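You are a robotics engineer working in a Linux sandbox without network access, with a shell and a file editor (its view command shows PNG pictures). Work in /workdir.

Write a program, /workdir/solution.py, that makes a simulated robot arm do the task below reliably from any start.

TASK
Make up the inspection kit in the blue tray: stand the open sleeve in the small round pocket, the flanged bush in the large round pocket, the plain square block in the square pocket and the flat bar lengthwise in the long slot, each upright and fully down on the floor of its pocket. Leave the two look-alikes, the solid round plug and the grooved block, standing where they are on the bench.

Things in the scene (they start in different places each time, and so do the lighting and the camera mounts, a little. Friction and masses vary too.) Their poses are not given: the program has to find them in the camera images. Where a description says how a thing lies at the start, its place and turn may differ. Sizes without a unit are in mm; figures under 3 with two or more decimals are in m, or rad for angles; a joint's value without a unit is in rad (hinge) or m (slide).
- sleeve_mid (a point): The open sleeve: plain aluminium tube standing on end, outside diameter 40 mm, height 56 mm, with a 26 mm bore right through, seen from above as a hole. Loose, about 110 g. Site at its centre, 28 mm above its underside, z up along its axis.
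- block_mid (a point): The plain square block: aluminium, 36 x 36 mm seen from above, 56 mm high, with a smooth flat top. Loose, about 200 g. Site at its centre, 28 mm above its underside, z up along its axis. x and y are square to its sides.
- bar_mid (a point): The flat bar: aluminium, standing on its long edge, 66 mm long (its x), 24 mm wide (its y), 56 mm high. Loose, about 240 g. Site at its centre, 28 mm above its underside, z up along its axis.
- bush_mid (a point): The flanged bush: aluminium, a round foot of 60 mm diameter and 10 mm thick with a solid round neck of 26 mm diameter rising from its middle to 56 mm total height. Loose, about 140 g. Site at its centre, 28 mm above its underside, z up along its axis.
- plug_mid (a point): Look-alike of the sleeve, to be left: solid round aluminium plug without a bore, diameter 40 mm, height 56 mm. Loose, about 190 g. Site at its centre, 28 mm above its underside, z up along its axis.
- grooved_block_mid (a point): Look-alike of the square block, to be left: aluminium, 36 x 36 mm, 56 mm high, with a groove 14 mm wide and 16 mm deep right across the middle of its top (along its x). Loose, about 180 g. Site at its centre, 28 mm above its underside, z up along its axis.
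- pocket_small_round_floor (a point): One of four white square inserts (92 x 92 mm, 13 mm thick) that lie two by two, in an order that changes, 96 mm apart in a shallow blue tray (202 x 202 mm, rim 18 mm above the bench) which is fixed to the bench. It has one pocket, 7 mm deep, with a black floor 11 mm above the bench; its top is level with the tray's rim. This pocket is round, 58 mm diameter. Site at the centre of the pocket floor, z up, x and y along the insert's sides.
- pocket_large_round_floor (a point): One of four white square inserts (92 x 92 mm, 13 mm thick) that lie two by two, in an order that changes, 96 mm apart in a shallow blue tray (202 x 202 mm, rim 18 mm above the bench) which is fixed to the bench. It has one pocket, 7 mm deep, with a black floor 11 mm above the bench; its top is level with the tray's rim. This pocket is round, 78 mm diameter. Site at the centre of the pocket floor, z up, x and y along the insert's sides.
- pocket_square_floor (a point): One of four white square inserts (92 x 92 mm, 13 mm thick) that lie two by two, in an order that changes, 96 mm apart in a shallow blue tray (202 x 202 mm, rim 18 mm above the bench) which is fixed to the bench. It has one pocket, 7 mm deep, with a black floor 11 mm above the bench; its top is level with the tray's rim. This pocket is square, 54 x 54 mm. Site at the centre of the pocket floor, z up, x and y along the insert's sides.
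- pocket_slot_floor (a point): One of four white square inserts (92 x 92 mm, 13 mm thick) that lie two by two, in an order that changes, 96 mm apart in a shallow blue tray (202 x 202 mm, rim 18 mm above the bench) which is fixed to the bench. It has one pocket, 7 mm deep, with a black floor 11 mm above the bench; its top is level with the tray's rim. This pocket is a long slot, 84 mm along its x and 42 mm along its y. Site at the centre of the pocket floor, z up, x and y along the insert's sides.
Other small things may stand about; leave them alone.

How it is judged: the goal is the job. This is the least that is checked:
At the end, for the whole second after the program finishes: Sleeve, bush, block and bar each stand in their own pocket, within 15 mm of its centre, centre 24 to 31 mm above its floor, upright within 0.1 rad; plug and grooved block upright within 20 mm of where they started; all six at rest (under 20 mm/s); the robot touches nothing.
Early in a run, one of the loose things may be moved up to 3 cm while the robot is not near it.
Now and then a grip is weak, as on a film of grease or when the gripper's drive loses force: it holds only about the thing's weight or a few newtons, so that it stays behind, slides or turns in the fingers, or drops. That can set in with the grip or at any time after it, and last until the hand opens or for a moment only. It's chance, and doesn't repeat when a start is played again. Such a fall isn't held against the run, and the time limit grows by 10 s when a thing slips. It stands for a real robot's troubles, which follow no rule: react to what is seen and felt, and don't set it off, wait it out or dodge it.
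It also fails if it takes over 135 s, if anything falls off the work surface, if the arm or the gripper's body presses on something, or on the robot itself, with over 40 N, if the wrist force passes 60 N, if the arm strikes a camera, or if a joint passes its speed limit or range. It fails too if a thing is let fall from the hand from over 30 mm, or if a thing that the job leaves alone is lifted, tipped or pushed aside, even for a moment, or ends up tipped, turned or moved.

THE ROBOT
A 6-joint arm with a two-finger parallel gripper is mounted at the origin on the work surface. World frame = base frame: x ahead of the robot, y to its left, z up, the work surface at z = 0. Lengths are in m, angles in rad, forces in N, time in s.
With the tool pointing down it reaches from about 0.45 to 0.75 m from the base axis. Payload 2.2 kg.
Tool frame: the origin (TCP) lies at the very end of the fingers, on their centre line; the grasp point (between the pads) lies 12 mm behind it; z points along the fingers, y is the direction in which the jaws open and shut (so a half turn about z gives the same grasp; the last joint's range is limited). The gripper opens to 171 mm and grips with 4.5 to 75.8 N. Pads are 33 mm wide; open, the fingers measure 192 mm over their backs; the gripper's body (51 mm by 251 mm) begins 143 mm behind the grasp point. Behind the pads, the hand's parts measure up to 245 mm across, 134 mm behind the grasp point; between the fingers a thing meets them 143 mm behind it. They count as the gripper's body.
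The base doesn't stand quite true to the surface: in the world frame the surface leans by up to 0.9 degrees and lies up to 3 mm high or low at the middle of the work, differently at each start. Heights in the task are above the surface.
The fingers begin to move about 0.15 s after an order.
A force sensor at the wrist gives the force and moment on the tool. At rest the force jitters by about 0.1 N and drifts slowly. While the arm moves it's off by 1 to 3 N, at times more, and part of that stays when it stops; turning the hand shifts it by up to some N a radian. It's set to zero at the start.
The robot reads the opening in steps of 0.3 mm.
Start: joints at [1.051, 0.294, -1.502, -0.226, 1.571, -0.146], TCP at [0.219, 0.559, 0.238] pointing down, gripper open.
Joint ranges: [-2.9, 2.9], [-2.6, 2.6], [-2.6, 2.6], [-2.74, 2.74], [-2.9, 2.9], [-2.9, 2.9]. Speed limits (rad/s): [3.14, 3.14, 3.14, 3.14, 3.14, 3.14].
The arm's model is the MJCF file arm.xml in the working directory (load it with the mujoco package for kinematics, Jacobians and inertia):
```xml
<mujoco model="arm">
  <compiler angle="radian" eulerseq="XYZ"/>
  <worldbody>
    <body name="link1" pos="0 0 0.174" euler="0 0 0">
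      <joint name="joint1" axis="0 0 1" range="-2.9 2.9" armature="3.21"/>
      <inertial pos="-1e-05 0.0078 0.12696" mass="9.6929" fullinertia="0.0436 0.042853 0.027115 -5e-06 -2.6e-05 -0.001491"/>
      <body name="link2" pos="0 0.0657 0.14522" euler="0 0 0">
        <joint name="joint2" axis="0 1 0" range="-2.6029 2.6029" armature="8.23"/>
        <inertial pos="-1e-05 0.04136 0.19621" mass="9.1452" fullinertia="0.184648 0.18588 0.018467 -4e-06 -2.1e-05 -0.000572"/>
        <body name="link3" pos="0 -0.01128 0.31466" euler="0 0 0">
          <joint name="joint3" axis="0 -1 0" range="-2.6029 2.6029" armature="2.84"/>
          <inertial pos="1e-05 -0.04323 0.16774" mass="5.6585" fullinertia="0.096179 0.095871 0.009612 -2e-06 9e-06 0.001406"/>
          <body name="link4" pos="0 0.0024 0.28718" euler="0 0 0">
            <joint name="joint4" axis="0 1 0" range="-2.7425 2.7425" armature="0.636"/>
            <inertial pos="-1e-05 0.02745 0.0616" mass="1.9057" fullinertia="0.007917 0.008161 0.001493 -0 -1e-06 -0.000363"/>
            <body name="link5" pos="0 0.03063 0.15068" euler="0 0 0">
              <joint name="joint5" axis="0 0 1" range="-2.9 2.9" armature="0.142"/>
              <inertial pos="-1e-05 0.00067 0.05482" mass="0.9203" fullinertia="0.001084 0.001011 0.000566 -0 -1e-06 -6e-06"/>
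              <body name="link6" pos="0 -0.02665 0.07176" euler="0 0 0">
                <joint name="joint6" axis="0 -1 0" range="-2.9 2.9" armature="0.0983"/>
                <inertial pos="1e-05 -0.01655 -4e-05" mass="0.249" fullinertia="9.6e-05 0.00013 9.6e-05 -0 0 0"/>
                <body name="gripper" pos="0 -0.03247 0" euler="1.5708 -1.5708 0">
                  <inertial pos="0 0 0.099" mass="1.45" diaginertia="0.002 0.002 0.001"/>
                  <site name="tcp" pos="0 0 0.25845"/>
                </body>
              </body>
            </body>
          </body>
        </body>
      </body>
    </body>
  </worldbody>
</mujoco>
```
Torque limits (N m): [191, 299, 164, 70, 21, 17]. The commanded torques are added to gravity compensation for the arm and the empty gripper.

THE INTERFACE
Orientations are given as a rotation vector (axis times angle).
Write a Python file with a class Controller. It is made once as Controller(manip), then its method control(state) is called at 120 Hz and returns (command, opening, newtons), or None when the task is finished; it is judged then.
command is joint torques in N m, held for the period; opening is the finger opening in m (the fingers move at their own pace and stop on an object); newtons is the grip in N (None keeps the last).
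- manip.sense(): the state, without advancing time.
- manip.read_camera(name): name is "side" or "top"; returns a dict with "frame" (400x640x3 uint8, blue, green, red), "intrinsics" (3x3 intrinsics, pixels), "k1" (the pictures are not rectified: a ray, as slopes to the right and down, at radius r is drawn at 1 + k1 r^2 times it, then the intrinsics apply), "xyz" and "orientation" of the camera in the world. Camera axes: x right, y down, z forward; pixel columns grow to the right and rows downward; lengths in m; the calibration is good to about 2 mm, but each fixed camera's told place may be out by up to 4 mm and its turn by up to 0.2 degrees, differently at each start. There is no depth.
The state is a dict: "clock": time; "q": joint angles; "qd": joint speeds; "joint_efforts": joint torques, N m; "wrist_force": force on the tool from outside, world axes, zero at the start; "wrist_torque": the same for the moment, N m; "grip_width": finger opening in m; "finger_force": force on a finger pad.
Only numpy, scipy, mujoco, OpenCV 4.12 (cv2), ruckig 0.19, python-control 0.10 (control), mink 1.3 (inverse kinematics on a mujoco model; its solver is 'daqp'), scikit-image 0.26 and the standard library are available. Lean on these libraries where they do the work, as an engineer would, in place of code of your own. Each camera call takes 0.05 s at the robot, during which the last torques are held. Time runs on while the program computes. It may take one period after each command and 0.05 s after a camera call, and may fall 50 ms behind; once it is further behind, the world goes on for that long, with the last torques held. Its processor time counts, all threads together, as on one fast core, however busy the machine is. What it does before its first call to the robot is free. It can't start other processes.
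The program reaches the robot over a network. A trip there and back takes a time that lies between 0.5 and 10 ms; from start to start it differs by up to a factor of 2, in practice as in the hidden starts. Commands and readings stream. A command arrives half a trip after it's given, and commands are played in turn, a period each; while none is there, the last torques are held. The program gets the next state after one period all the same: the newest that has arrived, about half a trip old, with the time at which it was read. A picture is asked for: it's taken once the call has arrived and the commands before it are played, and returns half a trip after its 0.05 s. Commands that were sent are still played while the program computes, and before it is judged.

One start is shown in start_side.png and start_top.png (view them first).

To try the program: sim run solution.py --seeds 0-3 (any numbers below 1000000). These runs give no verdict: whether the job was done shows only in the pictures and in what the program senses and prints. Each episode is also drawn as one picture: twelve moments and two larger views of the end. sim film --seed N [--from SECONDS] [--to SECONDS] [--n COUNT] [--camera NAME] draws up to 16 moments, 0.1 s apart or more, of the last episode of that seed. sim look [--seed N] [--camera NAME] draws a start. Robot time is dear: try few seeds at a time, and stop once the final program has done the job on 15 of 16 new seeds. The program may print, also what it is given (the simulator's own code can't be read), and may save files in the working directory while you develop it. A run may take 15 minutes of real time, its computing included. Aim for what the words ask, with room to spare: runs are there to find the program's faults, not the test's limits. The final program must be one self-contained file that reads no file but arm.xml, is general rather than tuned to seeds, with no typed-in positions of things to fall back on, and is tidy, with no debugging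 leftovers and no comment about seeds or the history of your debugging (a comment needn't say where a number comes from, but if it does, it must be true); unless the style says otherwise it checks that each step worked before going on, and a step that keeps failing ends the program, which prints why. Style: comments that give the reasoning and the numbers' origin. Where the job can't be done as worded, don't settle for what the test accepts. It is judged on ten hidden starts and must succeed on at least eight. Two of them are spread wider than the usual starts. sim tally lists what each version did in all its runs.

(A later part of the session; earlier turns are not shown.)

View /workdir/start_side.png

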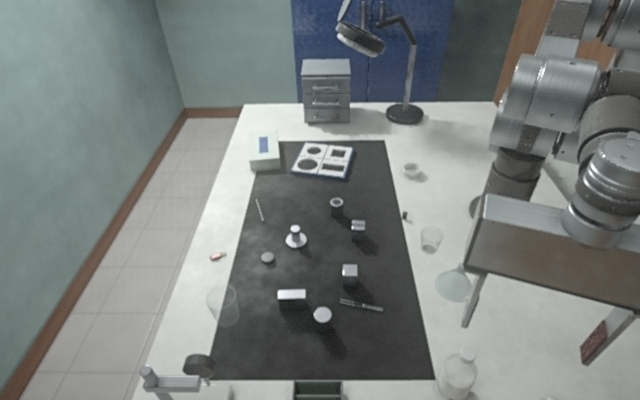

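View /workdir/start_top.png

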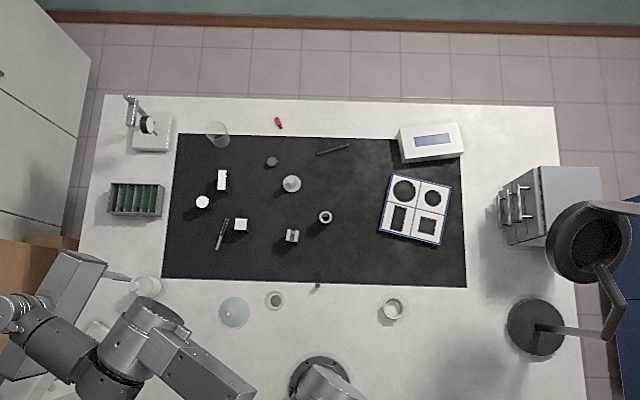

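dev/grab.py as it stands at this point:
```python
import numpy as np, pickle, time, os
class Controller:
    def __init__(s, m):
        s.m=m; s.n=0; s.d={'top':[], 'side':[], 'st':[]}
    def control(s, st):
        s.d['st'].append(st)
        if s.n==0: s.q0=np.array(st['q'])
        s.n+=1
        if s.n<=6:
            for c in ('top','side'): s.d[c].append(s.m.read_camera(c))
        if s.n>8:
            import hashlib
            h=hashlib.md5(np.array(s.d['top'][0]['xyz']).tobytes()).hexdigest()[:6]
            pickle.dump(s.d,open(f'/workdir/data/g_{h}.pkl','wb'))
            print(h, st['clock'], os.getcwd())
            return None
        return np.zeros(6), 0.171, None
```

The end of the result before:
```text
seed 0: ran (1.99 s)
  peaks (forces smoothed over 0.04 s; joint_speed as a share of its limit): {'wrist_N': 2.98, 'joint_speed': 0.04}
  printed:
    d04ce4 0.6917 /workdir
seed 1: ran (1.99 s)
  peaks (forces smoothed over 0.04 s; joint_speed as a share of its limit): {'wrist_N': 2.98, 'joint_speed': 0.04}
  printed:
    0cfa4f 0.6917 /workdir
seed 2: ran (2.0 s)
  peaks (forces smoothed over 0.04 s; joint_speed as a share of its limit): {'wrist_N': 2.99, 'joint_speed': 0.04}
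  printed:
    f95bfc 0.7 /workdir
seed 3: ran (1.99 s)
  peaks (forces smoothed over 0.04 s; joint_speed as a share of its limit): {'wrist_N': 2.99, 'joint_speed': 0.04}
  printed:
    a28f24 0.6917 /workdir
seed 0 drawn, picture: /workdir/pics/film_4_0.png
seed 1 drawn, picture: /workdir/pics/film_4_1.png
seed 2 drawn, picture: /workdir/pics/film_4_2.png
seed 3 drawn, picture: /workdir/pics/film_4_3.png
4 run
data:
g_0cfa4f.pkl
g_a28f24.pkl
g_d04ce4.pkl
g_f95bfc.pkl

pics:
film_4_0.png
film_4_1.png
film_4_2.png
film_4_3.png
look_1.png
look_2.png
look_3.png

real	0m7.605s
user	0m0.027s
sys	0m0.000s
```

```bash
cd /workdir; cat > dev/show.py <<'E'
import pickle,glob,cv2,numpy as np
from scipy.spatial.transform import Rotation as R
np.set_printoptions(precision=4,suppress=True,linewidth=150)
rows=[]
for h in ['d04ce4','0cfa4f','f95bfc','a28f24']:
    d=pickle.load(open(f'data/g_{h}.pkl','rb'))
    for c in ('top','side'):
        x=d[c][0]; print(h,c,x['intrinsics'],x['k1'],x['xyz'],R.from_rotvec(x['orientation']).as_matrix().ravel())
        f=np.array([y['frame'] for y in d[c]],float); print(' noise',f.std(0,ddof=1).mean(), f.mean((1,2,3)))
    t=np.mean([y['frame'] for y in d['top']],0)[110:320,150:490]
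    s=np.mean([y['frame'] for y in d['side']],0)[140:350,210:460]
    rows.append(cv2.resize(np.hstack([t,s]).astype(np.uint8),None,fx=3,fy=3,interpolation=cv2.INTER_CUBIC))
print(d['st'][0],d['st'][-1])
cv2.imwrite('pics/a.png',np.vstack(rows[:2]));cv2.imwrite('pics/b.png',np.vstack(rows[2:]))
E
python dev/show.py
```

View /workdir/pics/a.png

View /workdir/pics/b.png

View /workdir/pics/film_4_1.png

```text
d04ce4 top [[395.8675   0.     318.9242]
 [  0.     395.8675 203.3225]
 [  0.       0.       1.    ]] 0.0019847824328431208 [0.2751 0.0057 1.2594] [-0.0219 -0.9753  0.2196 -0.9997  0.0237  0.0054 -0.0104 -0.2194 -0.9756]
 noise 2.036230271093484 [131.238  131.2784 131.2428 131.2416 131.2412 131.2476]
d04ce4 side [[371.7615   0.     326.5229]
 [  0.     371.7615 203.1988]
 [  0.       0.       1.    ]] -0.010131344075354562 [0.5247 0.8761 0.807 ] [-0.9991 -0.0376  0.0205 -0.0402  0.6551 -0.7544  0.0149 -0.7546 -0.6561]
 noise 1.3844180302751854 [126.8193 126.8221 126.8273 126.8308 126.8322 126.8308]
0cfa4f top [[395.8675   0.     318.9242]
 [  0.     395.8675 203.3225]
 [  0.       0.       1.    ]] 0.0019847824328431208 [0.2756 0.0271 1.2826] [-0.0378 -0.976   0.2146 -0.9993  0.0385 -0.0011 -0.0072 -0.2145 -0.9767]
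 noise 2.156637573551717 [125.114  125.1178 125.1089 125.1125 125.1132 125.1159]
0cfa4f side [[371.7615   0.     326.5229]
 [  0.     371.7615 203.1988]
 [  0.       0.       1.    ]] -0.010131344075354562 [0.5341 0.898  0.8107] [-1.     -0.0022  0.0095 -0.0086  0.6556 -0.755  -0.0045 -0.7551 -0.6556]
 noise 2.023893916882431 [84.4974 84.4923 84.5064 84.5044 84.5104 84.511 ]
f95bfc top [[395.8675   0.     318.9242]
 [  0.     395.8675 203.3225]
 [  0.       0.       1.    ]] 0.0019847824328431208 [0.266  0.0307 1.2813] [-0.0904 -0.9702  0.2246 -0.9959  0.0897 -0.0131 -0.0074 -0.2249 -0.9744]
 noise 2.1289170754013096 [126.2455 126.2405 126.2329 126.2169 126.2161 126.2146]
f95bfc side [[371.7615   0.     326.5229]
 [  0.     371.7615 203.1988]
 [  0.       0.       1.    ]] -0.010131344075354562 [0.5175 0.8914 0.8412] [-0.9988 -0.0333  0.0366 -0.0495  0.6651 -0.7452  0.0004 -0.7461 -0.6659]
 noise 1.3670455614609645 [127.1911 127.1981 127.2006 127.184  127.2025 127.1994]
a28f24 top [[395.8675   0.     318.9242]
 [  0.     395.8675 203.3225]
 [  0.       0.       1.    ]] 0.0019847824328431208 [0.2636 0.0215 1.2775] [ 0.023  -0.9775  0.2097 -0.9997 -0.0204  0.0145 -0.0099 -0.21   -0.9777]
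 noise 1.9687228752150505 [134.1359 134.1155 134.1399 134.1784 134.1747 134.1735]
a28f24 side [[371.7615   0.     326.5229]
 [  0.     371.7615 203.1988]
 [  0.       0.       1.    ]] -0.010131344075354562 [0.4922 0.9013 0.7978] [-0.9993 -0.0181  0.034  -0.0377  0.632  -0.774  -0.0075 -0.7747 -0.6322]
 noise 1.3972705378610868 [124.0392 124.0389 124.0527 124.0148 124.0531 124.0499]
{'clock': 0.0, 'q': array([ 1.0505,  0.3025, -1.5128, -0.2199,  1.5708, -0.1463]), 'qd': array([-0.0008,  0.0009,  0.0002,  0.0009, -0.0003, -0.0009]), 'joint_efforts': array([  0.6117, -44.6897,  28.4942,  -6.701 ,   0.0222,  -0.0005]), 'wrist_force': array([0., 0., 0.]), 'wrist_torque': array([-0.0104,  0.0016,  0.0079]), 'finger_force': 0.0, 'grip_width': 0.171359} {'clock': 0.6917, 'q': array([ 1.0505,  0.3024, -1.5127, -0.22  ,  1.5707, -0.1463]), 'qd': array([ 0.0006, -0.0009,  0.0017, -0.0012, -0.0005,  0.0005]), 'joint_efforts': array([  0.6177, -43.1087,  27.9928,  -6.6371,   0.017 ,  -0.0038]), 'wrist_force': array([-0.0005,  0.0548,  0.3221]), 'wrist_torque': array([ 0.0135, -0.0239,  0.014 ]), 'finger_force': 0.0, 'grip_width': 0.17101000000000002}
```

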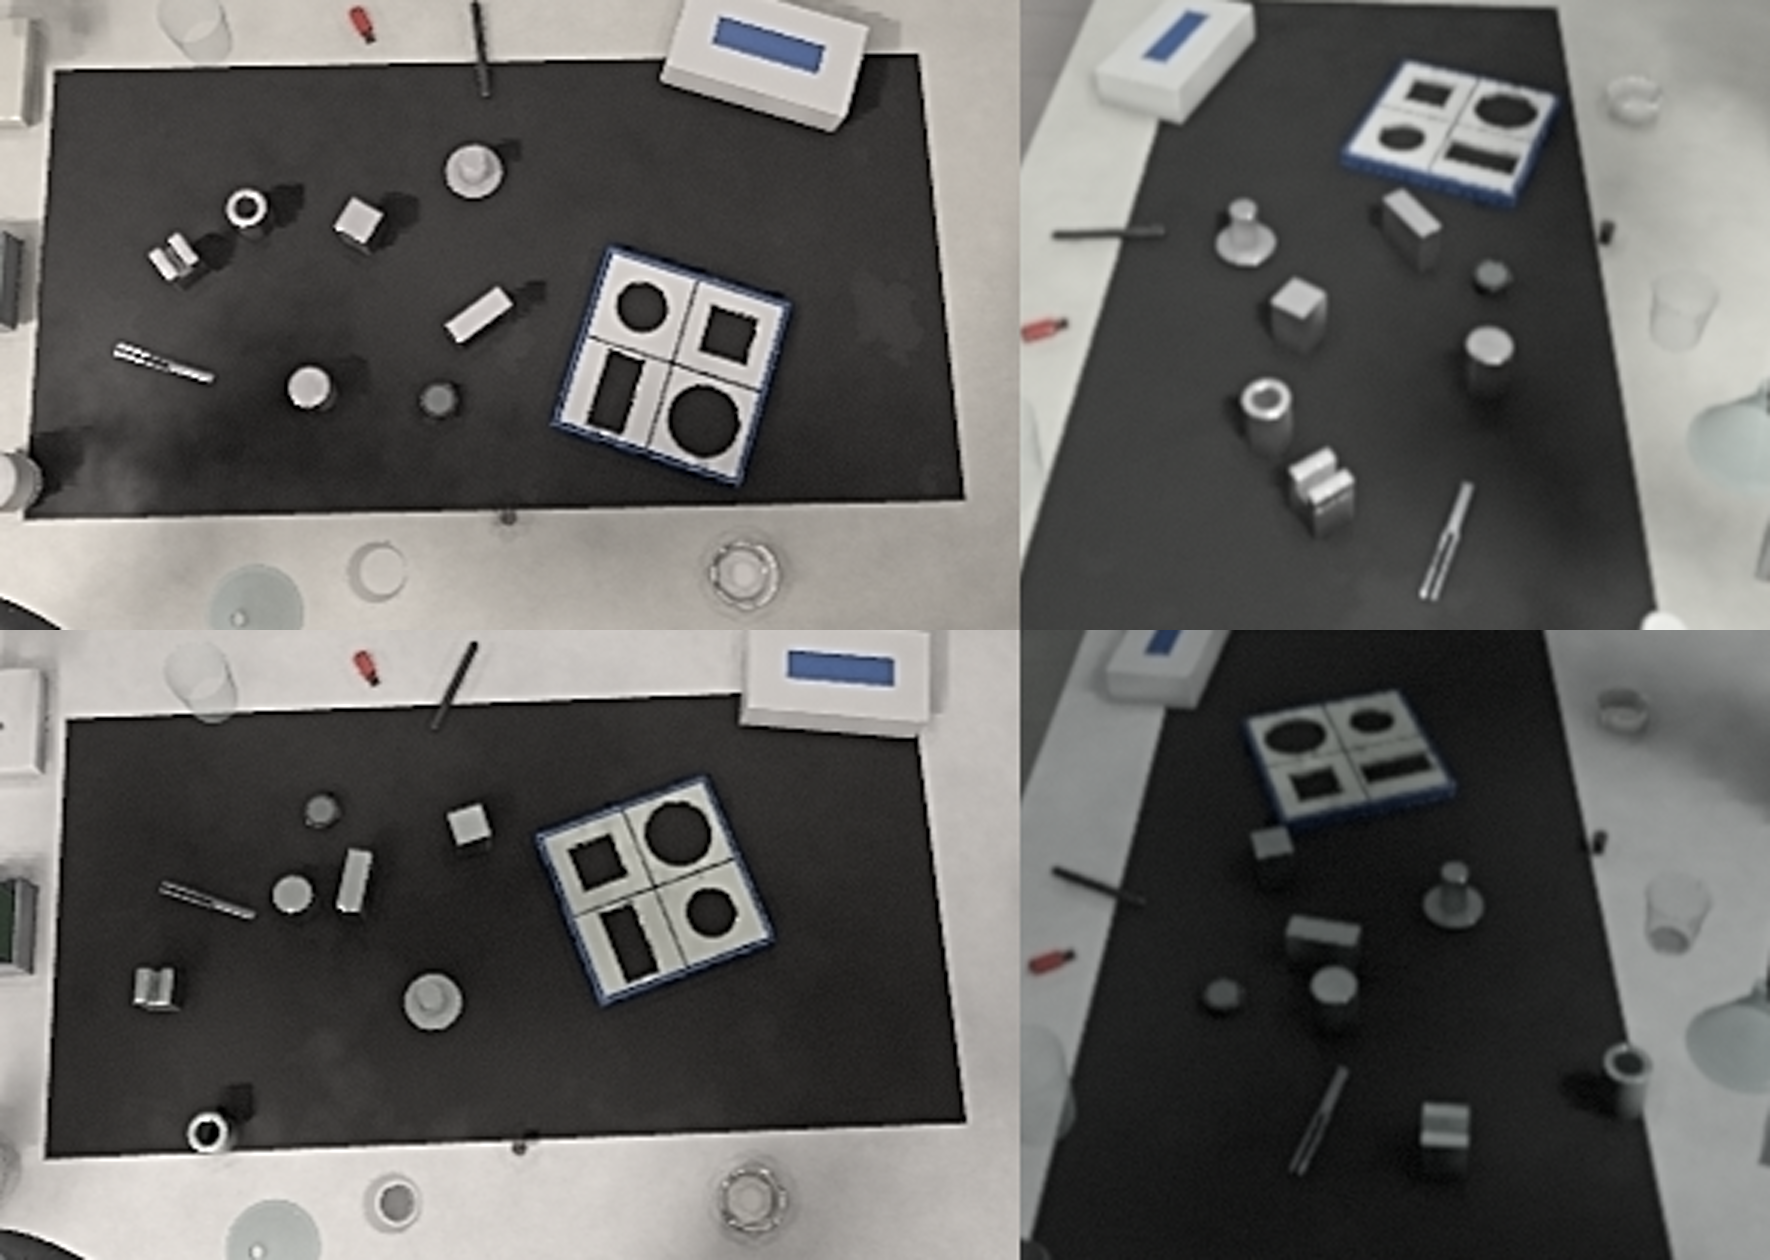

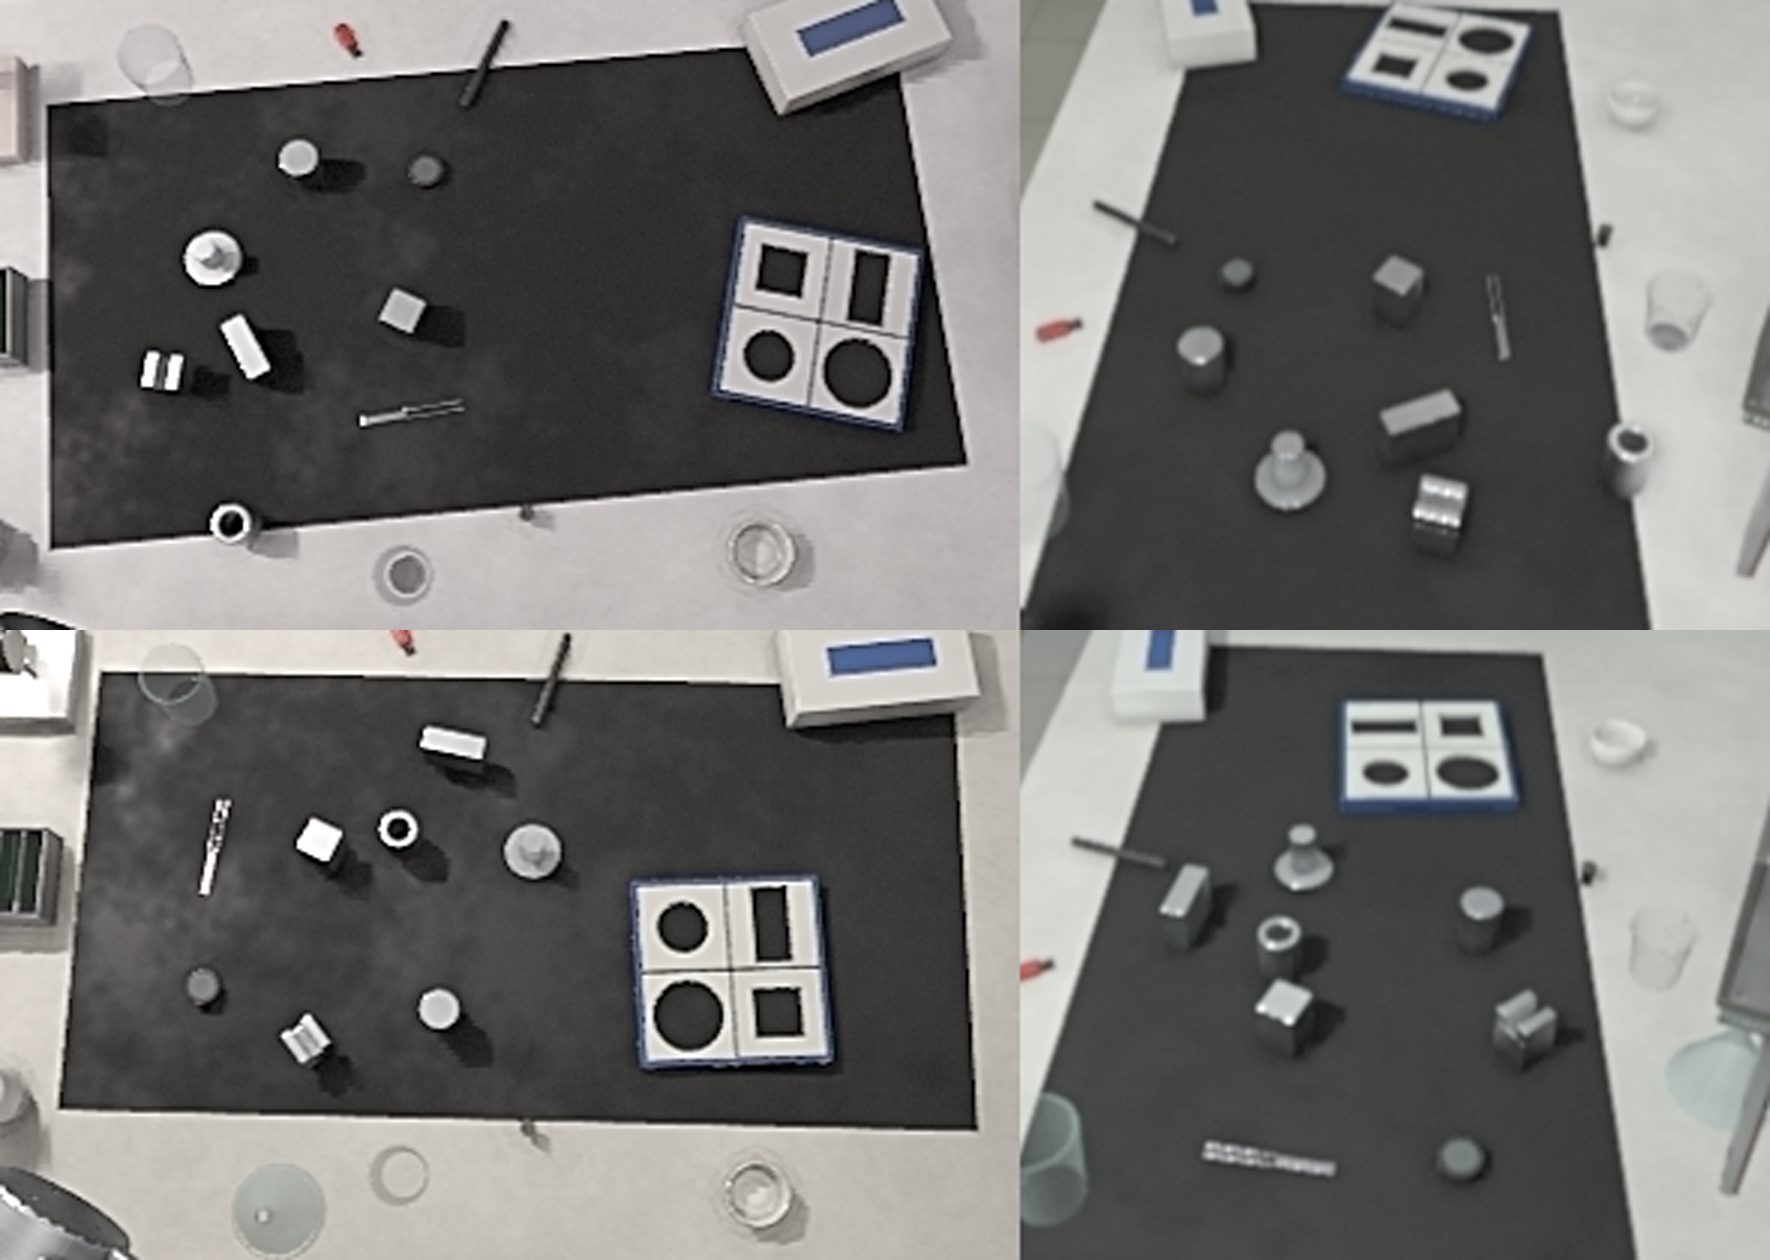

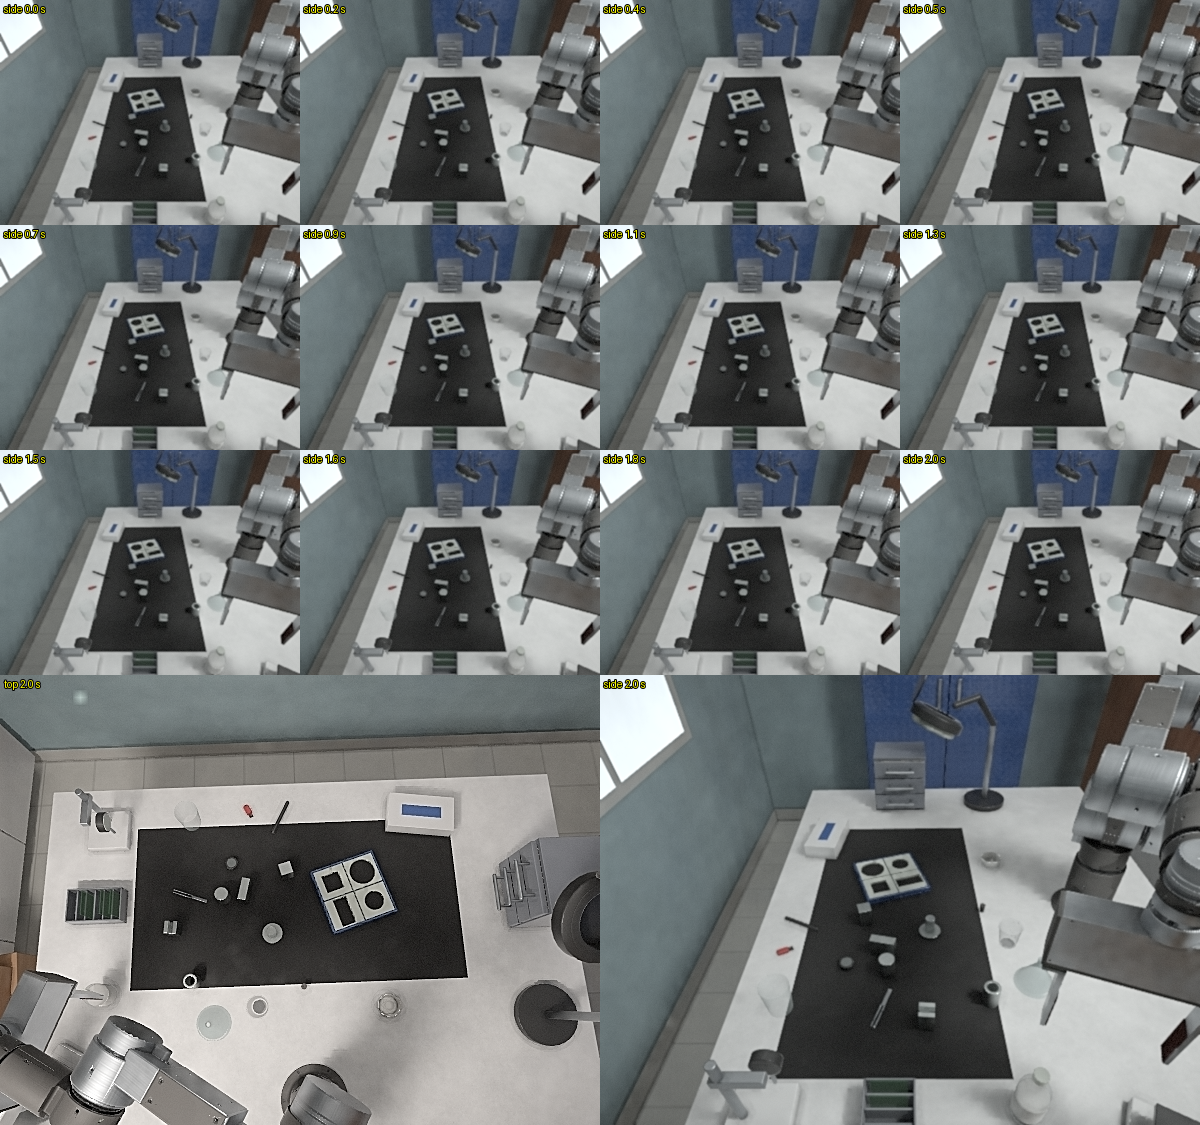

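```bash
cd /workdir; sed -i 's/s.n<=6/s.n<=3/; s/s.n>8/s.n>3/' dev/grab.py; sim run dev/grab.py --seeds 4-27 | grep -E "^seed.*ran|/workdir$" | paste - - | awk '{print $2,$6}' | tr -d : > data/idx.txt; printf "0 d04ce4\n1 0cfa4f\n2 f95bfc\n3 a28f24\n" >> data/idx.txt; while read s h; do mv data/g_$h.pkl data/s$s.pkl; done < data/idx.txt; ls data
cat > dev/show.py <<'E'
import pickle,glob,cv2,numpy as np
from scipy.spatial.transform import Rotation as R
def rect(v,z,res=.002):
    X,Y=np.meshgrid(np.arange(.9,.25,-res),np.arange(.55,-.55,-res),indexing='ij')
    P=(np.stack([X,Y,X*0+z],-1)-v[0]['xyz'])@R.from_rotvec(v[0]['orientation']).as_matrix()
    s=P[...,:2]/P[...,2:]; s*=1+v[0]['k1']*(s**2).sum(-1,keepdims=True); K=np.array(v[0]['intrinsics'])
    f=np.mean([y['frame'] for y in v],0).astype(np.uint8)
    return cv2.remap(f,(s[...,0]*K[0,0]+K[0,2]).astype('f4'),(s[...,1]*K[1,1]+K[1,2]).astype('f4'),cv2.INTER_CUBIC)
for k,rng in enumerate([range(4,16),range(16,28)]):
    t=[cv2.putText(rect(pickle.load(open(f'data/s{s}.pkl','rb'))['top'],.056),str(s),(5,20),0,.7,(0,0,255),2) for s in rng]
    cv2.imwrite(f'pics/{"ab"[k]}.png',np.vstack([np.hstack(t[i:i+3]) for i in range(0,12,3)]))
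E
python dev/show.py
```

View /workdir/pics/a.png

View /workdir/pics/b.png

```text
idx.txt
s0.pkl
s1.pkl
s10.pkl
s11.pkl
s12.pkl
s13.pkl
s14.pkl
s15.pkl
s16.pkl
s17.pkl
s18.pkl
s19.pkl
s2.pkl
s20.pkl
s21.pkl
s22.pkl
s23.pkl
s24.pkl
s25.pkl
s26.pkl
s27.pkl
s3.pkl
s4.pkl
s5.pkl
s6.pkl
s7.pkl
s8.pkl
s9.pkl
```

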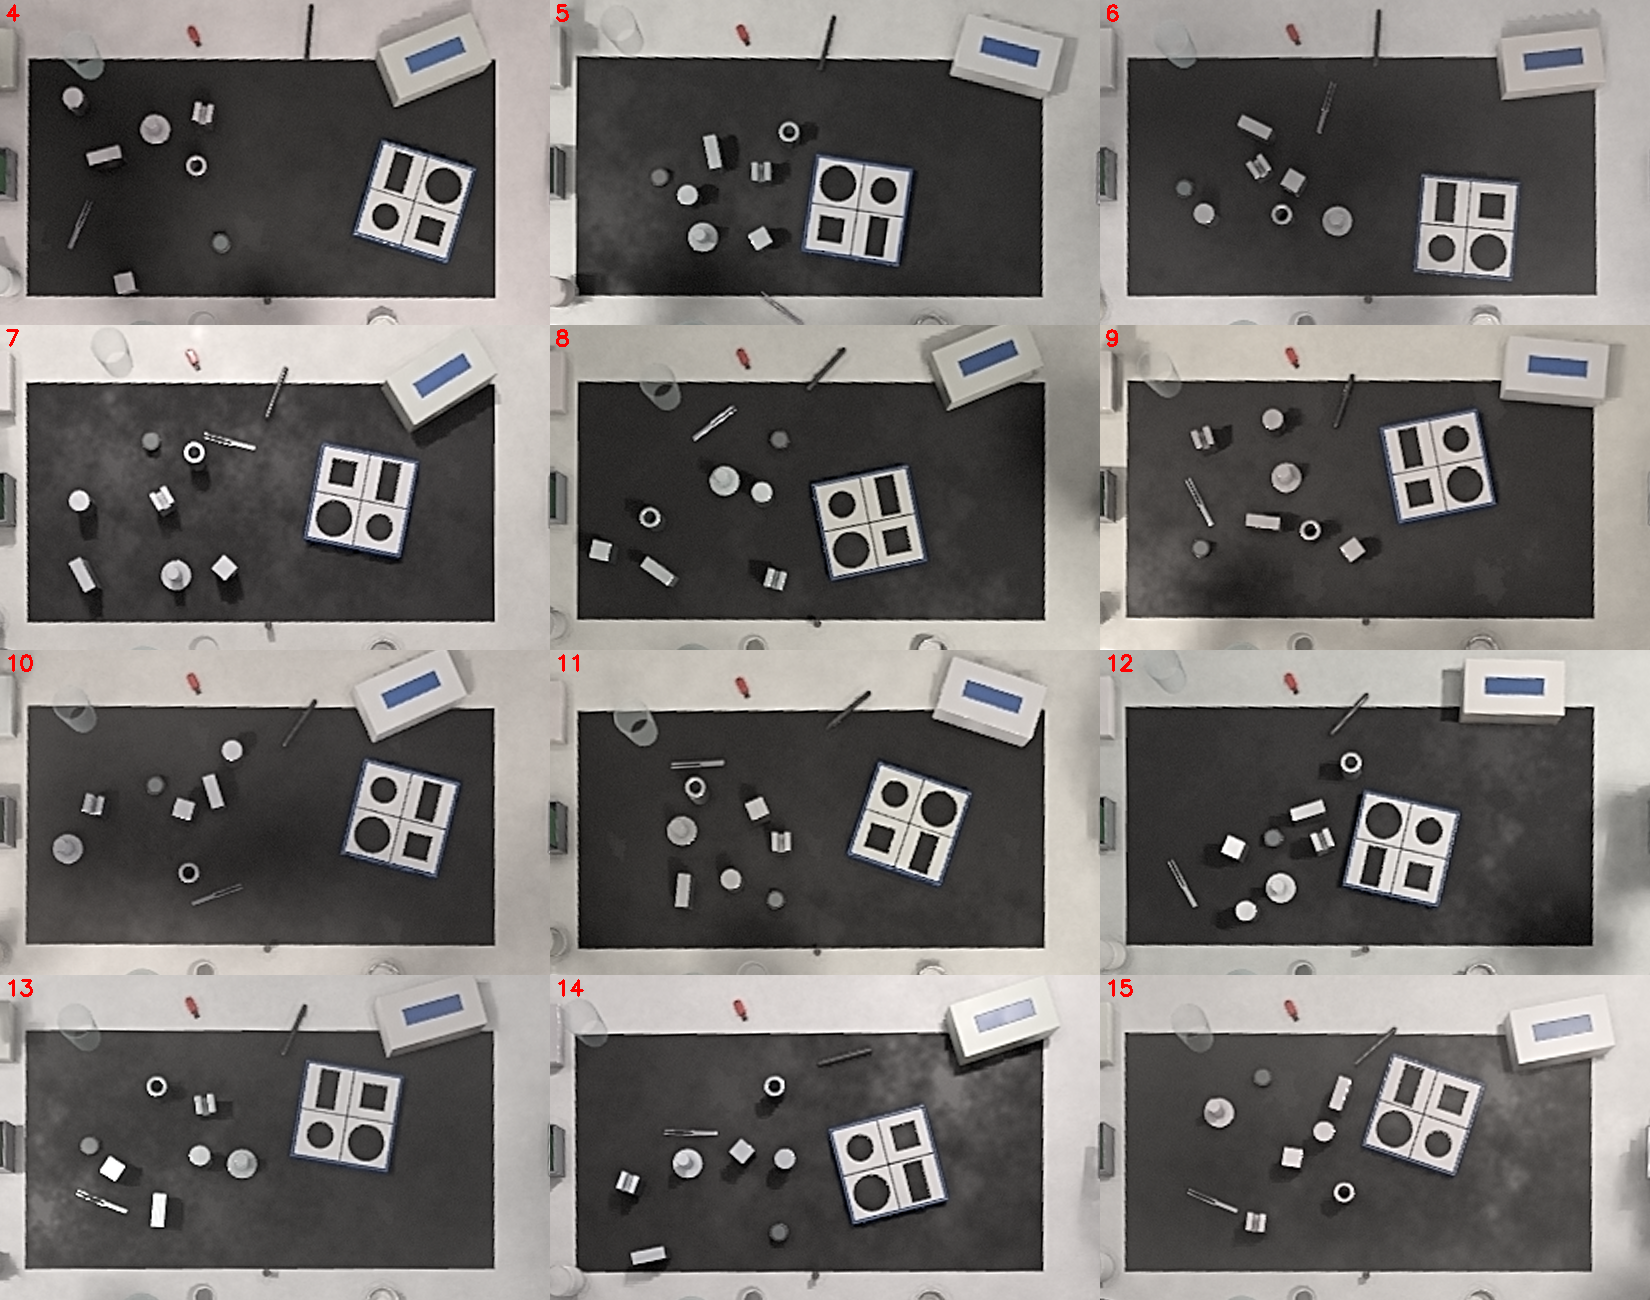

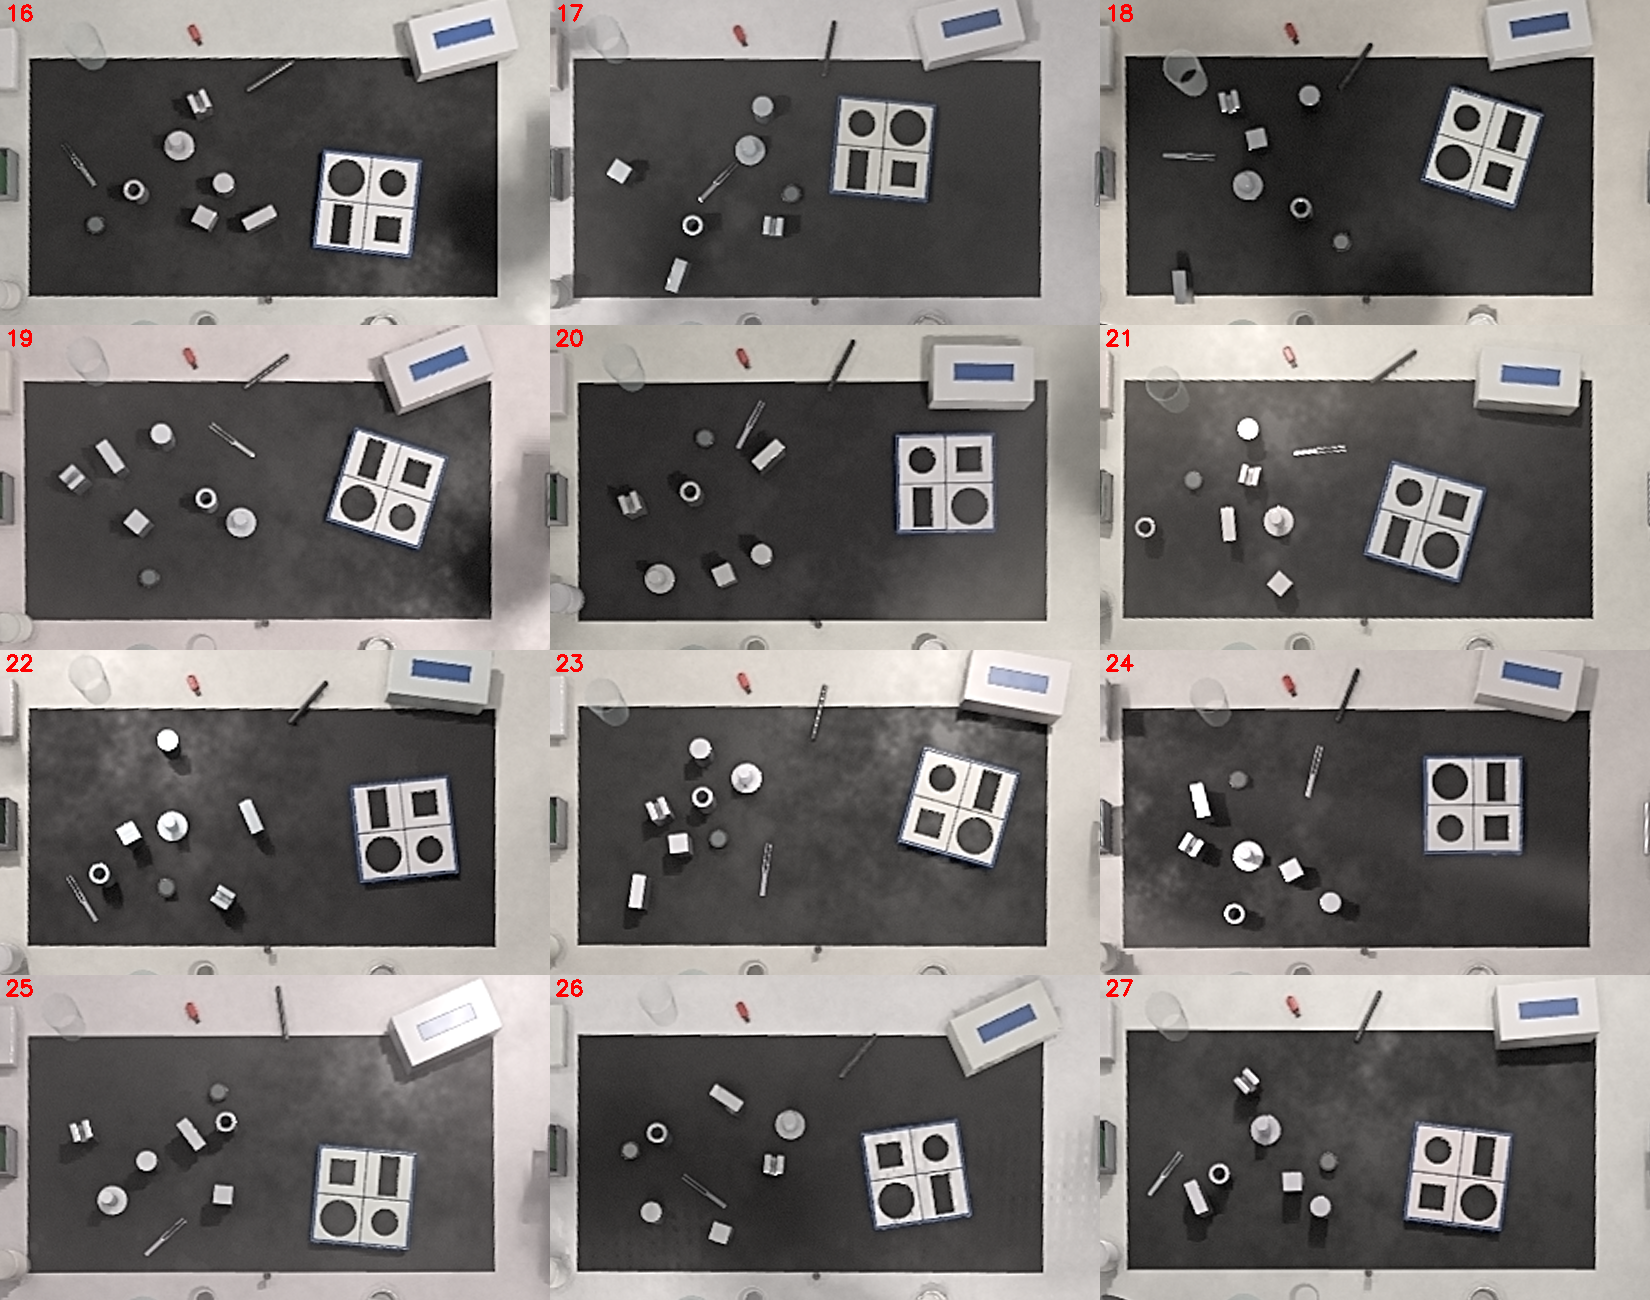

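```bash
cd /workdir; cat > dev/vision.py <<'E'
import itertools
from dataclasses import dataclass, replace

import cv2
import numpy as np
from scipy.optimize import least_squares, linear_sum_assignment
from scipy.spatial.transform import Rotation

cv2.setNumThreads(1)


class Failure(Exception):
    """A step that cannot be completed; the message says why."""


# ---------------------------------------------------------------- the things

# Sizes from the task description, in m.
HEIGHT = 0.056       # every part
RIM = 0.018          # top of the tray and its inserts, above the bench
FLOOR = 0.011        # pocket floors, above the bench
PITCH = 0.096        # between pocket centres
TRAY = 0.202
# An outline is (diameter,) or (length, width).
TOP_FACE = {"sleeve": (0.040,), "bush": (0.026,), "block": (0.036, 0.036),
            "bar": (0.066, 0.024), "plug": (0.040,), "grooved": (0.036, 0.036)}
FOOTPRINT = {**TOP_FACE, "bush": (0.060,)}
POCKET = {"sleeve": (0.058,), "bush": (0.078,), "block": (0.054, 0.054),
          "bar": (0.084, 0.042)}
BORE, GROOVE, FLANGE_HEIGHT = 0.026, 0.014, 0.010


@dataclass
class Pose:
    """Where a thing stands; base is the height of its underside above the bench."""
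    xy: np.ndarray
    yaw: float = 0.0
    base: float = 0.0
    score: float = 0.0


def unit(angle):
    return np.stack([np.cos(angle), np.sin(angle)], axis=-1)


def turned(points, yaw):
    """Points (..., 2 or 3) turned about the vertical."""
    n = np.shape(points)[-1]
    c, s = np.cos(yaw), np.sin(yaw)
    return points @ np.array([[c, s, 0], [-s, c, 0], [0, 0, 1]])[:n, :n]


def wrap(angle, period):
    return (angle + period / 2) % period - period / 2


def line(a, b):
    """Edge samples (n, 2, 3), a point and a direction each, about a pixel (3 mm) apart."""
    a, b = np.array(a, float), np.array(b, float)
    length = np.linalg.norm(b - a)
    n = max(2, round(length / 0.003))
    points = a + np.outer((np.arange(n) + 0.5) / n, b - a)
    return np.stack([points, np.tile((b - a) / length, (n, 1))], axis=1)


def corners(size):
    return np.array([[1, -1], [1, 1], [-1, 1], [-1, -1]]) * np.array(size) / 2


def outline(size, z):
    """Edge samples running anticlockwise round a level circle or rectangle."""
    if len(size) == 2:
        c = np.c_[corners(size), np.full(4, z)]
        return np.concatenate([line(c[i - 1], c[i]) for i in range(4)])
    a = np.linspace(0, 2 * np.pi, round(np.pi * size[0] / 0.003), endpoint=False)
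    return np.stack([np.c_[unit(a) * size[0] / 2, np.full(len(a), z)],
                     np.c_[unit(a + np.pi / 2), np.zeros(len(a))]], axis=1)


def flanks(size, z0, z1, eye):
    """The two upright edges of a prism's silhouette, seen from the direction eye."""
    across = np.array([-eye[1], eye[0]]) / np.hypot(eye[0], eye[1])
    if len(size) == 2:
        end = max(corners(size), key=lambda c: c @ across)
    else:
        end = across * size[0] / 2
    return np.concatenate([line([*p, z0], [*p, z1]) for p in (end, -end)])


def part_edges(name, eye):
    """The edges of a standing part that show from the direction eye (in its own frame)."""
    edges = [outline(TOP_FACE[name], HEIGHT)]
    if name == "sleeve":
        edges.append(outline((BORE,), HEIGHT))
    if name == "bush":
        foot = outline(FOOTPRINT[name], FLANGE_HEIGHT)
        away = -eye[:2] / np.hypot(eye[0], eye[1])
        behind_neck = foot[:, 0, :2] @ away > 0.026
        edges.append(foot[~behind_neck])
    # From steeply above the flanks are too short to tell anything.
    if eye[2] < 0.85 * np.linalg.norm(eye):
        edges.append(flanks(TOP_FACE[name], 0.026, HEIGHT, eye))
    return np.concatenate(edges)


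def tray_edges(layout):
    """The pockets' upper edges; layout maps a part to its pocket's pose in the tray."""
    edges = []
    for name, pocket in layout.items():
        e = turned(outline(POCKET[name], RIM), pocket.yaw)
        e[:, 0, :2] += pocket.xy
        edges.append(e)
    return np.concatenate(edges)


# -------------------------------------------------------------------- seeing

CELL = 0.002                                   # cell of the bench maps
MAP_X = np.arange(0.24, 0.86, CELL)            # the arm's reach, with a margin
MAP_Y = np.arange(-0.62, 0.62, CELL)
MAP = np.stack(np.meshgrid(MAP_X, MAP_Y, indexing="ij"), axis=-1)
MIDDLE = np.array([0.55, 0.0])                 # about the middle of the work


def cell_of(xy):
    index = np.rint((np.asarray(xy) - MAP[0, 0]) / CELL).astype(int)
    return np.clip(index, 0, np.array(MAP.shape[:2]) - 1)


class Calibration:
    """Errors of the two camera mounts and the bench's lean, estimated together.

    The evidence is points seen by both cameras and points whose place the hand knows.
    """
    # Per camera a shift and a turn, then the bench's height and two slopes: standard
    # deviations of errors spread evenly within 4 mm, 0.2 deg, 3 mm and 0.9 deg.
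    SPREAD = np.array(([0.004] * 3 + [0.0035] * 3) * 2 + [0.003, 0.016, 0.016]) / np.sqrt(3)

    def __init__(self, shots):
        self.told = shots
        self.evidence = []
        self._use(np.zeros(15))

    def _use(self, scaled):
        self.scaled = scaled
        error = scaled * self.SPREAD
        self.plane = error[12:]
        self.mount = {}
        for camera, e in (("top", error[:6]), ("side", error[6:12])):
            shot = self.told[camera]
            turn = cv2.Rodrigues(e[3:])[0] @ cv2.Rodrigues(np.array(shot["orientation"], float))[0]
            self.mount[camera] = (shot["xyz"] + e[:3], turn, np.array(shot["intrinsics"]), shot["k1"])

    def bench(self, xy):
        return self.plane[0] + (xy - MIDDLE) @ self.plane[1:]

    def point(self, xy, height):
        return np.concatenate([xy, (self.bench(xy) + height)[..., None]], axis=-1)

    def project(self, camera, points):
        origin, turn, k, k1 = self.mount[camera]
        p = (points - origin) @ turn
        u, v = p[..., 0] / p[..., 2], p[..., 1] / p[..., 2]
        bend = 1 + k1 * (u * u + v * v)
        return np.stack([u * bend * k[0, 0] + k[0, 2], v * bend * k[1, 1] + k[1, 2]], axis=-1)

    def locate(self, camera, pixel, height):
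        """The xy at which a pixel's ray is at a height above the bench."""
        origin, turn, k, k1 = self.mount[camera]
        slope = (pixel - k[:2, 2]) / np.diag(k)[:2]
        ray = turn @ np.append(slope / (1 + k1 * slope @ slope), 1)
        reach = (self.bench(origin[:2]) + height - origin[2]) / (ray[2] - ray[:2] @ self.plane[1:])
        return origin[:2] + reach * ray[:2]

    def seen_twice(self, top_xy, side_xy, height):
        """One point, as each camera places it; the fits agree to about 1 mm."""
        a = self.project("top", self.point(top_xy, height))
        b = self.project("side", self.point(side_xy, height))
        self.evidence.append(
            lambda: (self.locate("top", a, height) - self.locate("side", b, height)) / 0.001)

    def solve(self):
        def misfit(scaled):
            self._use(scaled)
            r = np.concatenate([np.atleast_1d(e()) for e in self.evidence])
            # Misfits beyond two standard deviations count less, so one bad fit does no harm.
            return np.concatenate([scaled, r / (1 + (r / 2) ** 2) ** 0.25])
        self._use(least_squares(misfit, self.scaled, max_nfev=8, ftol=1e-3).x)


class View:
    """One camera's picture, averaged over a few frames, and edge fitting in it."""

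    def __init__(self, camera, shots, calibration):
        self.camera, self.cal = camera, calibration
        self.colour = np.mean([s["frame"] for s in shots], axis=0, dtype=np.float32)
        # Brightness relative to the white bench, whatever the lighting and exposure.
        grey = self.colour.mean(axis=2)
        self.grey = grey / np.float32(np.percentile(grey[::4, ::4], 90))
        self.gradient = np.dstack([cv2.Scharr(self.grey, -1, 1, 0), cv2.Scharr(self.grey, -1, 0, 1)]) / 32

    def sample(self, image, points):
        pixels = self.cal.project(self.camera, points).astype(np.float32)
        return cv2.remap(image, pixels, None, cv2.INTER_CUBIC)

    def plan(self, image, height):
        """The image as a map of the level at a height above the bench."""
        return self.sample(image, self.cal.point(MAP, height))

    def eye(self, pose):
        """The direction to the camera in a thing's own frame."""
        return turned(self.cal.mount[self.camera][0] - self.cal.point(pose.xy, pose.base), -pose.yaw)

    def _slopes(self, edges, pose, shifts, yaw):
        """Brightness slopes across and along the edges, for each shift of the pose."""
        e = turned(edges, yaw)
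        points = e[:, 0] + self.cal.point(pose.xy, pose.base)
        pixels = self.cal.project(self.camera, points)
        along = self.cal.project(self.camera, points + 0.001 * e[:, 1]) - pixels
        along /= np.linalg.norm(along, axis=1, keepdims=True)
        # Over these few mm a shift of the thing only shifts its picture.
        middle = points.mean(axis=0)
        moved = self.cal.project(self.camera, middle + np.c_[shifts, np.zeros(len(shifts))])
        moved -= self.cal.project(self.camera, middle)
        g = cv2.remap(self.gradient, (pixels + moved[:, None]).astype(np.float32), None, cv2.INTER_CUBIC)
        return (g[..., 0] * along[:, 1] - g[..., 1] * along[:, 0],
                g[..., 0] * along[:, 0] + g[..., 1] * along[:, 1])

    def fit(self, edges, pose, reach, twist=0.0):
        """The pose within reach (m) and twist (rad) that lays the edges on the picture's.

        Metal may be lighter or darker than what is behind it, so the sign of an edge is
        ignored, and the square root keeps one glaring edge from outweighing the rest.
        The score is the share of the edges that show: 1 for all, about 0 for chance.
        """
        step = 0.002
        for _ in range(3):
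            n = int(np.ceil(reach / step))
            line_ = np.arange(-n, n + 1) * step
            shifts = np.stack(np.meshgrid(line_, line_), axis=-1).reshape(-1, 2)
            yaws = pose.yaw + (np.linspace(-twist, twist, 5) if twist else np.zeros(1))
            merit = []
            for yaw in yaws:
                across, along = self._slopes(edges, pose, shifts, yaw)
                merit.append(np.sqrt(np.abs(across)).mean(axis=1) - 0.3 * np.sqrt(np.abs(along)).mean(axis=1))
            i, j = np.unravel_index(np.argmax(merit), np.shape(merit))
            pose = replace(pose, xy=pose.xy + shifts[j], yaw=yaws[i])
            reach, step, twist = step, step / 3, twist / 2.5
        across, along = self._slopes(edges, pose, np.zeros((1, 2)), pose.yaw)
        faint = 0.015  # a few times the slope that noise and the mat's mottling give
        return replace(pose, score=np.mean((across**2 - along**2) / (across**2 + along**2 + faint**2)))

    def fit_part(self, name, pose, reach, twist=0.15):
        if len(TOP_FACE[name]) == 1:
            twist = 0.0
        return self.fit(part_edges(name, self.eye(pose)), pose, reach, twist)

    def candidates(self, size, height, count):
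        """The places where a level outline best matches the directions of the edges."""
        level = self.plan(self.grey, height)
        gx, gy = cv2.Scharr(level, -1, 0, 1) / 32, cv2.Scharr(level, -1, 1, 0) / 32
        # Doubling the angle makes an edge count the same whichever side is lighter.
        norm = gx * gx + gy * gy + np.float32(0.05**2)
        field = ((gx * gx - gy * gy) / norm, 2 * gx * gy / norm)
        period = 0 if len(size) == 1 else np.pi / 2 if size[0] == size[1] else np.pi
        yaws = np.arange(0, period, np.pi / 16) if period else np.zeros(1)
        half = int(np.linalg.norm(size) / 2 / CELL) + 2
        maps = []
        for yaw in yaws:
            e = turned(outline(size, 0), yaw)
            i, j = (np.rint(e[:, 0, :2] / CELL).astype(int) + half).T
            normal = 2 * np.arctan2(e[:, 1, 1], e[:, 1, 0]) + np.pi
            total = 0
            for channel, weight in zip(field, unit(normal).T):
                kernel = np.zeros((2 * half + 1,) * 2, np.float32)
                np.add.at(kernel, (i, j), weight / len(e))
                total = total + cv2.filter2D(channel, -1, kernel)
            maps.append(total)
        return maps, yaws


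def best_places(maps, yaws, allowed, count):
    best = np.max(maps, axis=0) * allowed
    poses = []
    for _ in range(count):
        i, j = np.unravel_index(np.argmax(best), best.shape)
        poses.append(Pose(MAP[i, j].copy(), yaws[np.argmax([m[i, j] for m in maps])], score=best[i,j]))
        cv2.circle(best, (int(j), int(i)), int(0.025 / CELL), 0, -1)
    return poses


def find_tray(top):
    """The tray's pose, from its blue rim, and which pocket lies where in it."""
    b, g, r = cv2.split(top.plan(top.colour, RIM))
    blue = ((b - r) > 0.12 * (b + r) + 4).astype(np.uint8)
    blue = cv2.morphologyEx(blue, cv2.MORPH_CLOSE, np.ones((9, 9), np.uint8))
    boxes = [cv2.minAreaRect(c[:, 0, ::-1].copy())
             for c in cv2.findContours(blue, cv2.RETR_EXTERNAL, cv2.CHAIN_APPROX_SIMPLE)[0]]
    boxes = [b for b in boxes if np.abs(np.array(b[1]) * CELL - TRAY).max() < 0.025]
    if not boxes:
        return None
    centre, _, degrees = boxes[0]
    tray = Pose(MAP[0, 0] + np.array(centre) * CELL, wrap(np.radians(degrees), np.pi / 2))
    cells = corners((PITCH, PITCH))
    fits = [[max((top.fit(outline(size, RIM), Pose(tray.xy + turned(cell, tray.yaw), tray.yaw + turn), 0.004)
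                  for turn in (0, np.pi / 2)), key=lambda p: p.score)
             for cell in cells] for size in POCKET.values()]
    _, order = linear_sum_assignment([[-p.score for p in row] for row in fits])
    layout = {name: Pose(cells[k], row[k].yaw - tray.yaw) for name, row, k in zip(POCKET, fits, order)}
    tray = top.fit(tray_edges(layout), tray, 0.006, 0.05)
    return tray, layout
E
cat > dev/t1.py <<'E'
import sys,pickle,time; sys.path.insert(0,'dev')
from vision import *
np.set_printoptions(precision=1,suppress=True,linewidth=170)
for s in range(28):
    d=pickle.load(open(f'data/s{s}.pkl','rb'))
    t0=time.process_time()
    cal=Calibration({c:d[c][0] for c in('top','side')})
    top,side=[View(c,d[c][:3],cal) for c in('top','side')]
    tray,lay=find_tray(top)
    st=side.fit(tray_edges(lay),tray,.02,.02)
    for c in corners((PITCH,PITCH))[::2]: cal.seen_twice(tray.xy+turned(c,tray.yaw),st.xy+turned(c,st.yaw),RIM)
    cal.solve()
    print(s,'tray %.2f %.2f'%(tray.score,st.score),(st.xy-tray.xy)*1e3,'%.3f'%(st.yaw-tray.yaw),'t %.2f'%(time.process_time()-t0))
    al=(np.abs(turned(MAP-tray.xy,-tray.yaw)).max(-1)>.11)&(np.abs(np.linalg.norm(MAP,axis=-1)-.6)<.22)
    for n,size,h in(('plug',(.04,),HEIGHT),('block',(.036,.036),HEIGHT),('bar',(.066,.024),HEIGHT),('bush',(.06,),.01)):
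        o=[]
        for p in best_places(*top.candidates(size,h,0),al,4):
            a=top.fit_part(n,p,.004); b=side.fit_part(n,a,.006,0)
            o.append('(%.2f %5.2f) %.2f %.2f %.2f [%3.0f %3.0f]'%(*a.xy,p.score,a.score,b.score,*((b.xy-a.xy)*1e3)))
        if s<9 or s==18: print('   ',n[:3],' | '.join(o))
print(time.process_time()-t0)
E
python dev/t1.py
```

```text
0 tray 0.94 0.89 [-4.4  2.4] 0.004 t 0.11
    plu (0.44  0.22) 0.95 0.98 0.82 [ -2  -5] | (0.63  0.29) 0.93 0.98 0.92 [ -2  -5] | (0.67  0.04) 0.58 0.78 0.35 [ -3   5] | (0.61  0.17) 0.55 0.57 0.50 [  0  -3]
    blo (0.61  0.17) 0.82 0.90 0.86 [ -2  -4] | (0.63  0.29) 0.60 0.65 0.49 [ -4  -4] | (0.58  0.36) 0.60 0.72 0.73 [ -3  -6] | (0.44  0.22) 0.55 0.64 0.50 [ -3  -4]
    bar (0.51  0.04) 0.89 0.93 0.81 [ -1  -2] | (0.55  0.61) 0.67 0.70 0.00 [ -9  -7] | (0.55  0.56) 0.64 0.68 0.78 [ -1  -3] | (0.56 -0.57) 0.60 0.69 0.22 [ -7   2]
    bus (0.68  0.05) 0.93 0.81 0.81 [ -2  -1] | (0.35  0.56) 0.45 0.45 0.05 [ -2  -2] | (0.35  0.53) 0.40 0.34 0.22 [  1  -7] | (0.64  0.29) 0.36 0.50 0.26 [ -8  -7]
1 tray 0.93 0.90 [ 3.1 -4.4] 0.003 t 0.10
    plu (0.57  0.25) 0.92 0.98 0.87 [  0  -1] | (0.33  0.34) 0.88 0.94 0.73 [  1  -3] | (0.64  0.06) 0.56 0.65 0.64 [ -1   1] | (0.49  0.40) 0.51 0.60 0.67 [ -3  -2]
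    blo (0.64  0.06) 0.80 0.91 0.78 [ -1   1] | (0.48  0.40) 0.67 0.79 0.82 [  3  -3] | (0.33  0.34) 0.56 0.62 0.57 [  2  -2] | (0.57  0.25) 0.54 0.64 0.42 [ -1  -1]
    bar (0.59  0.19) 0.83 0.89 0.86 [  1  -1] | (0.54  0.61) 0.64 0.65 0.35 [  4   1] | (0.56  0.54) 0.60 0.61 0.34 [  7  -3] | (0.54  0.56) 0.58 0.70 0.73 [  3   2]
    bus (0.46  0.11) 0.95 0.87 0.83 [  0  -2] | (0.33  0.34) 0.33 0.53 0.26 [ -1  -4] | (0.57  0.26) 0.31 0.48 0.17 [  2  -3] | (0.34 -0.42) 0.31 0.18 0.05 [  3   6]
Traceback (most recent call last):
  File "/workdir/dev/t1.py", line 9, in <module>
    tray,lay=find_tray(top)
    ^^^^^^^^
TypeError: cannot unpack non-iterable NoneType object
```

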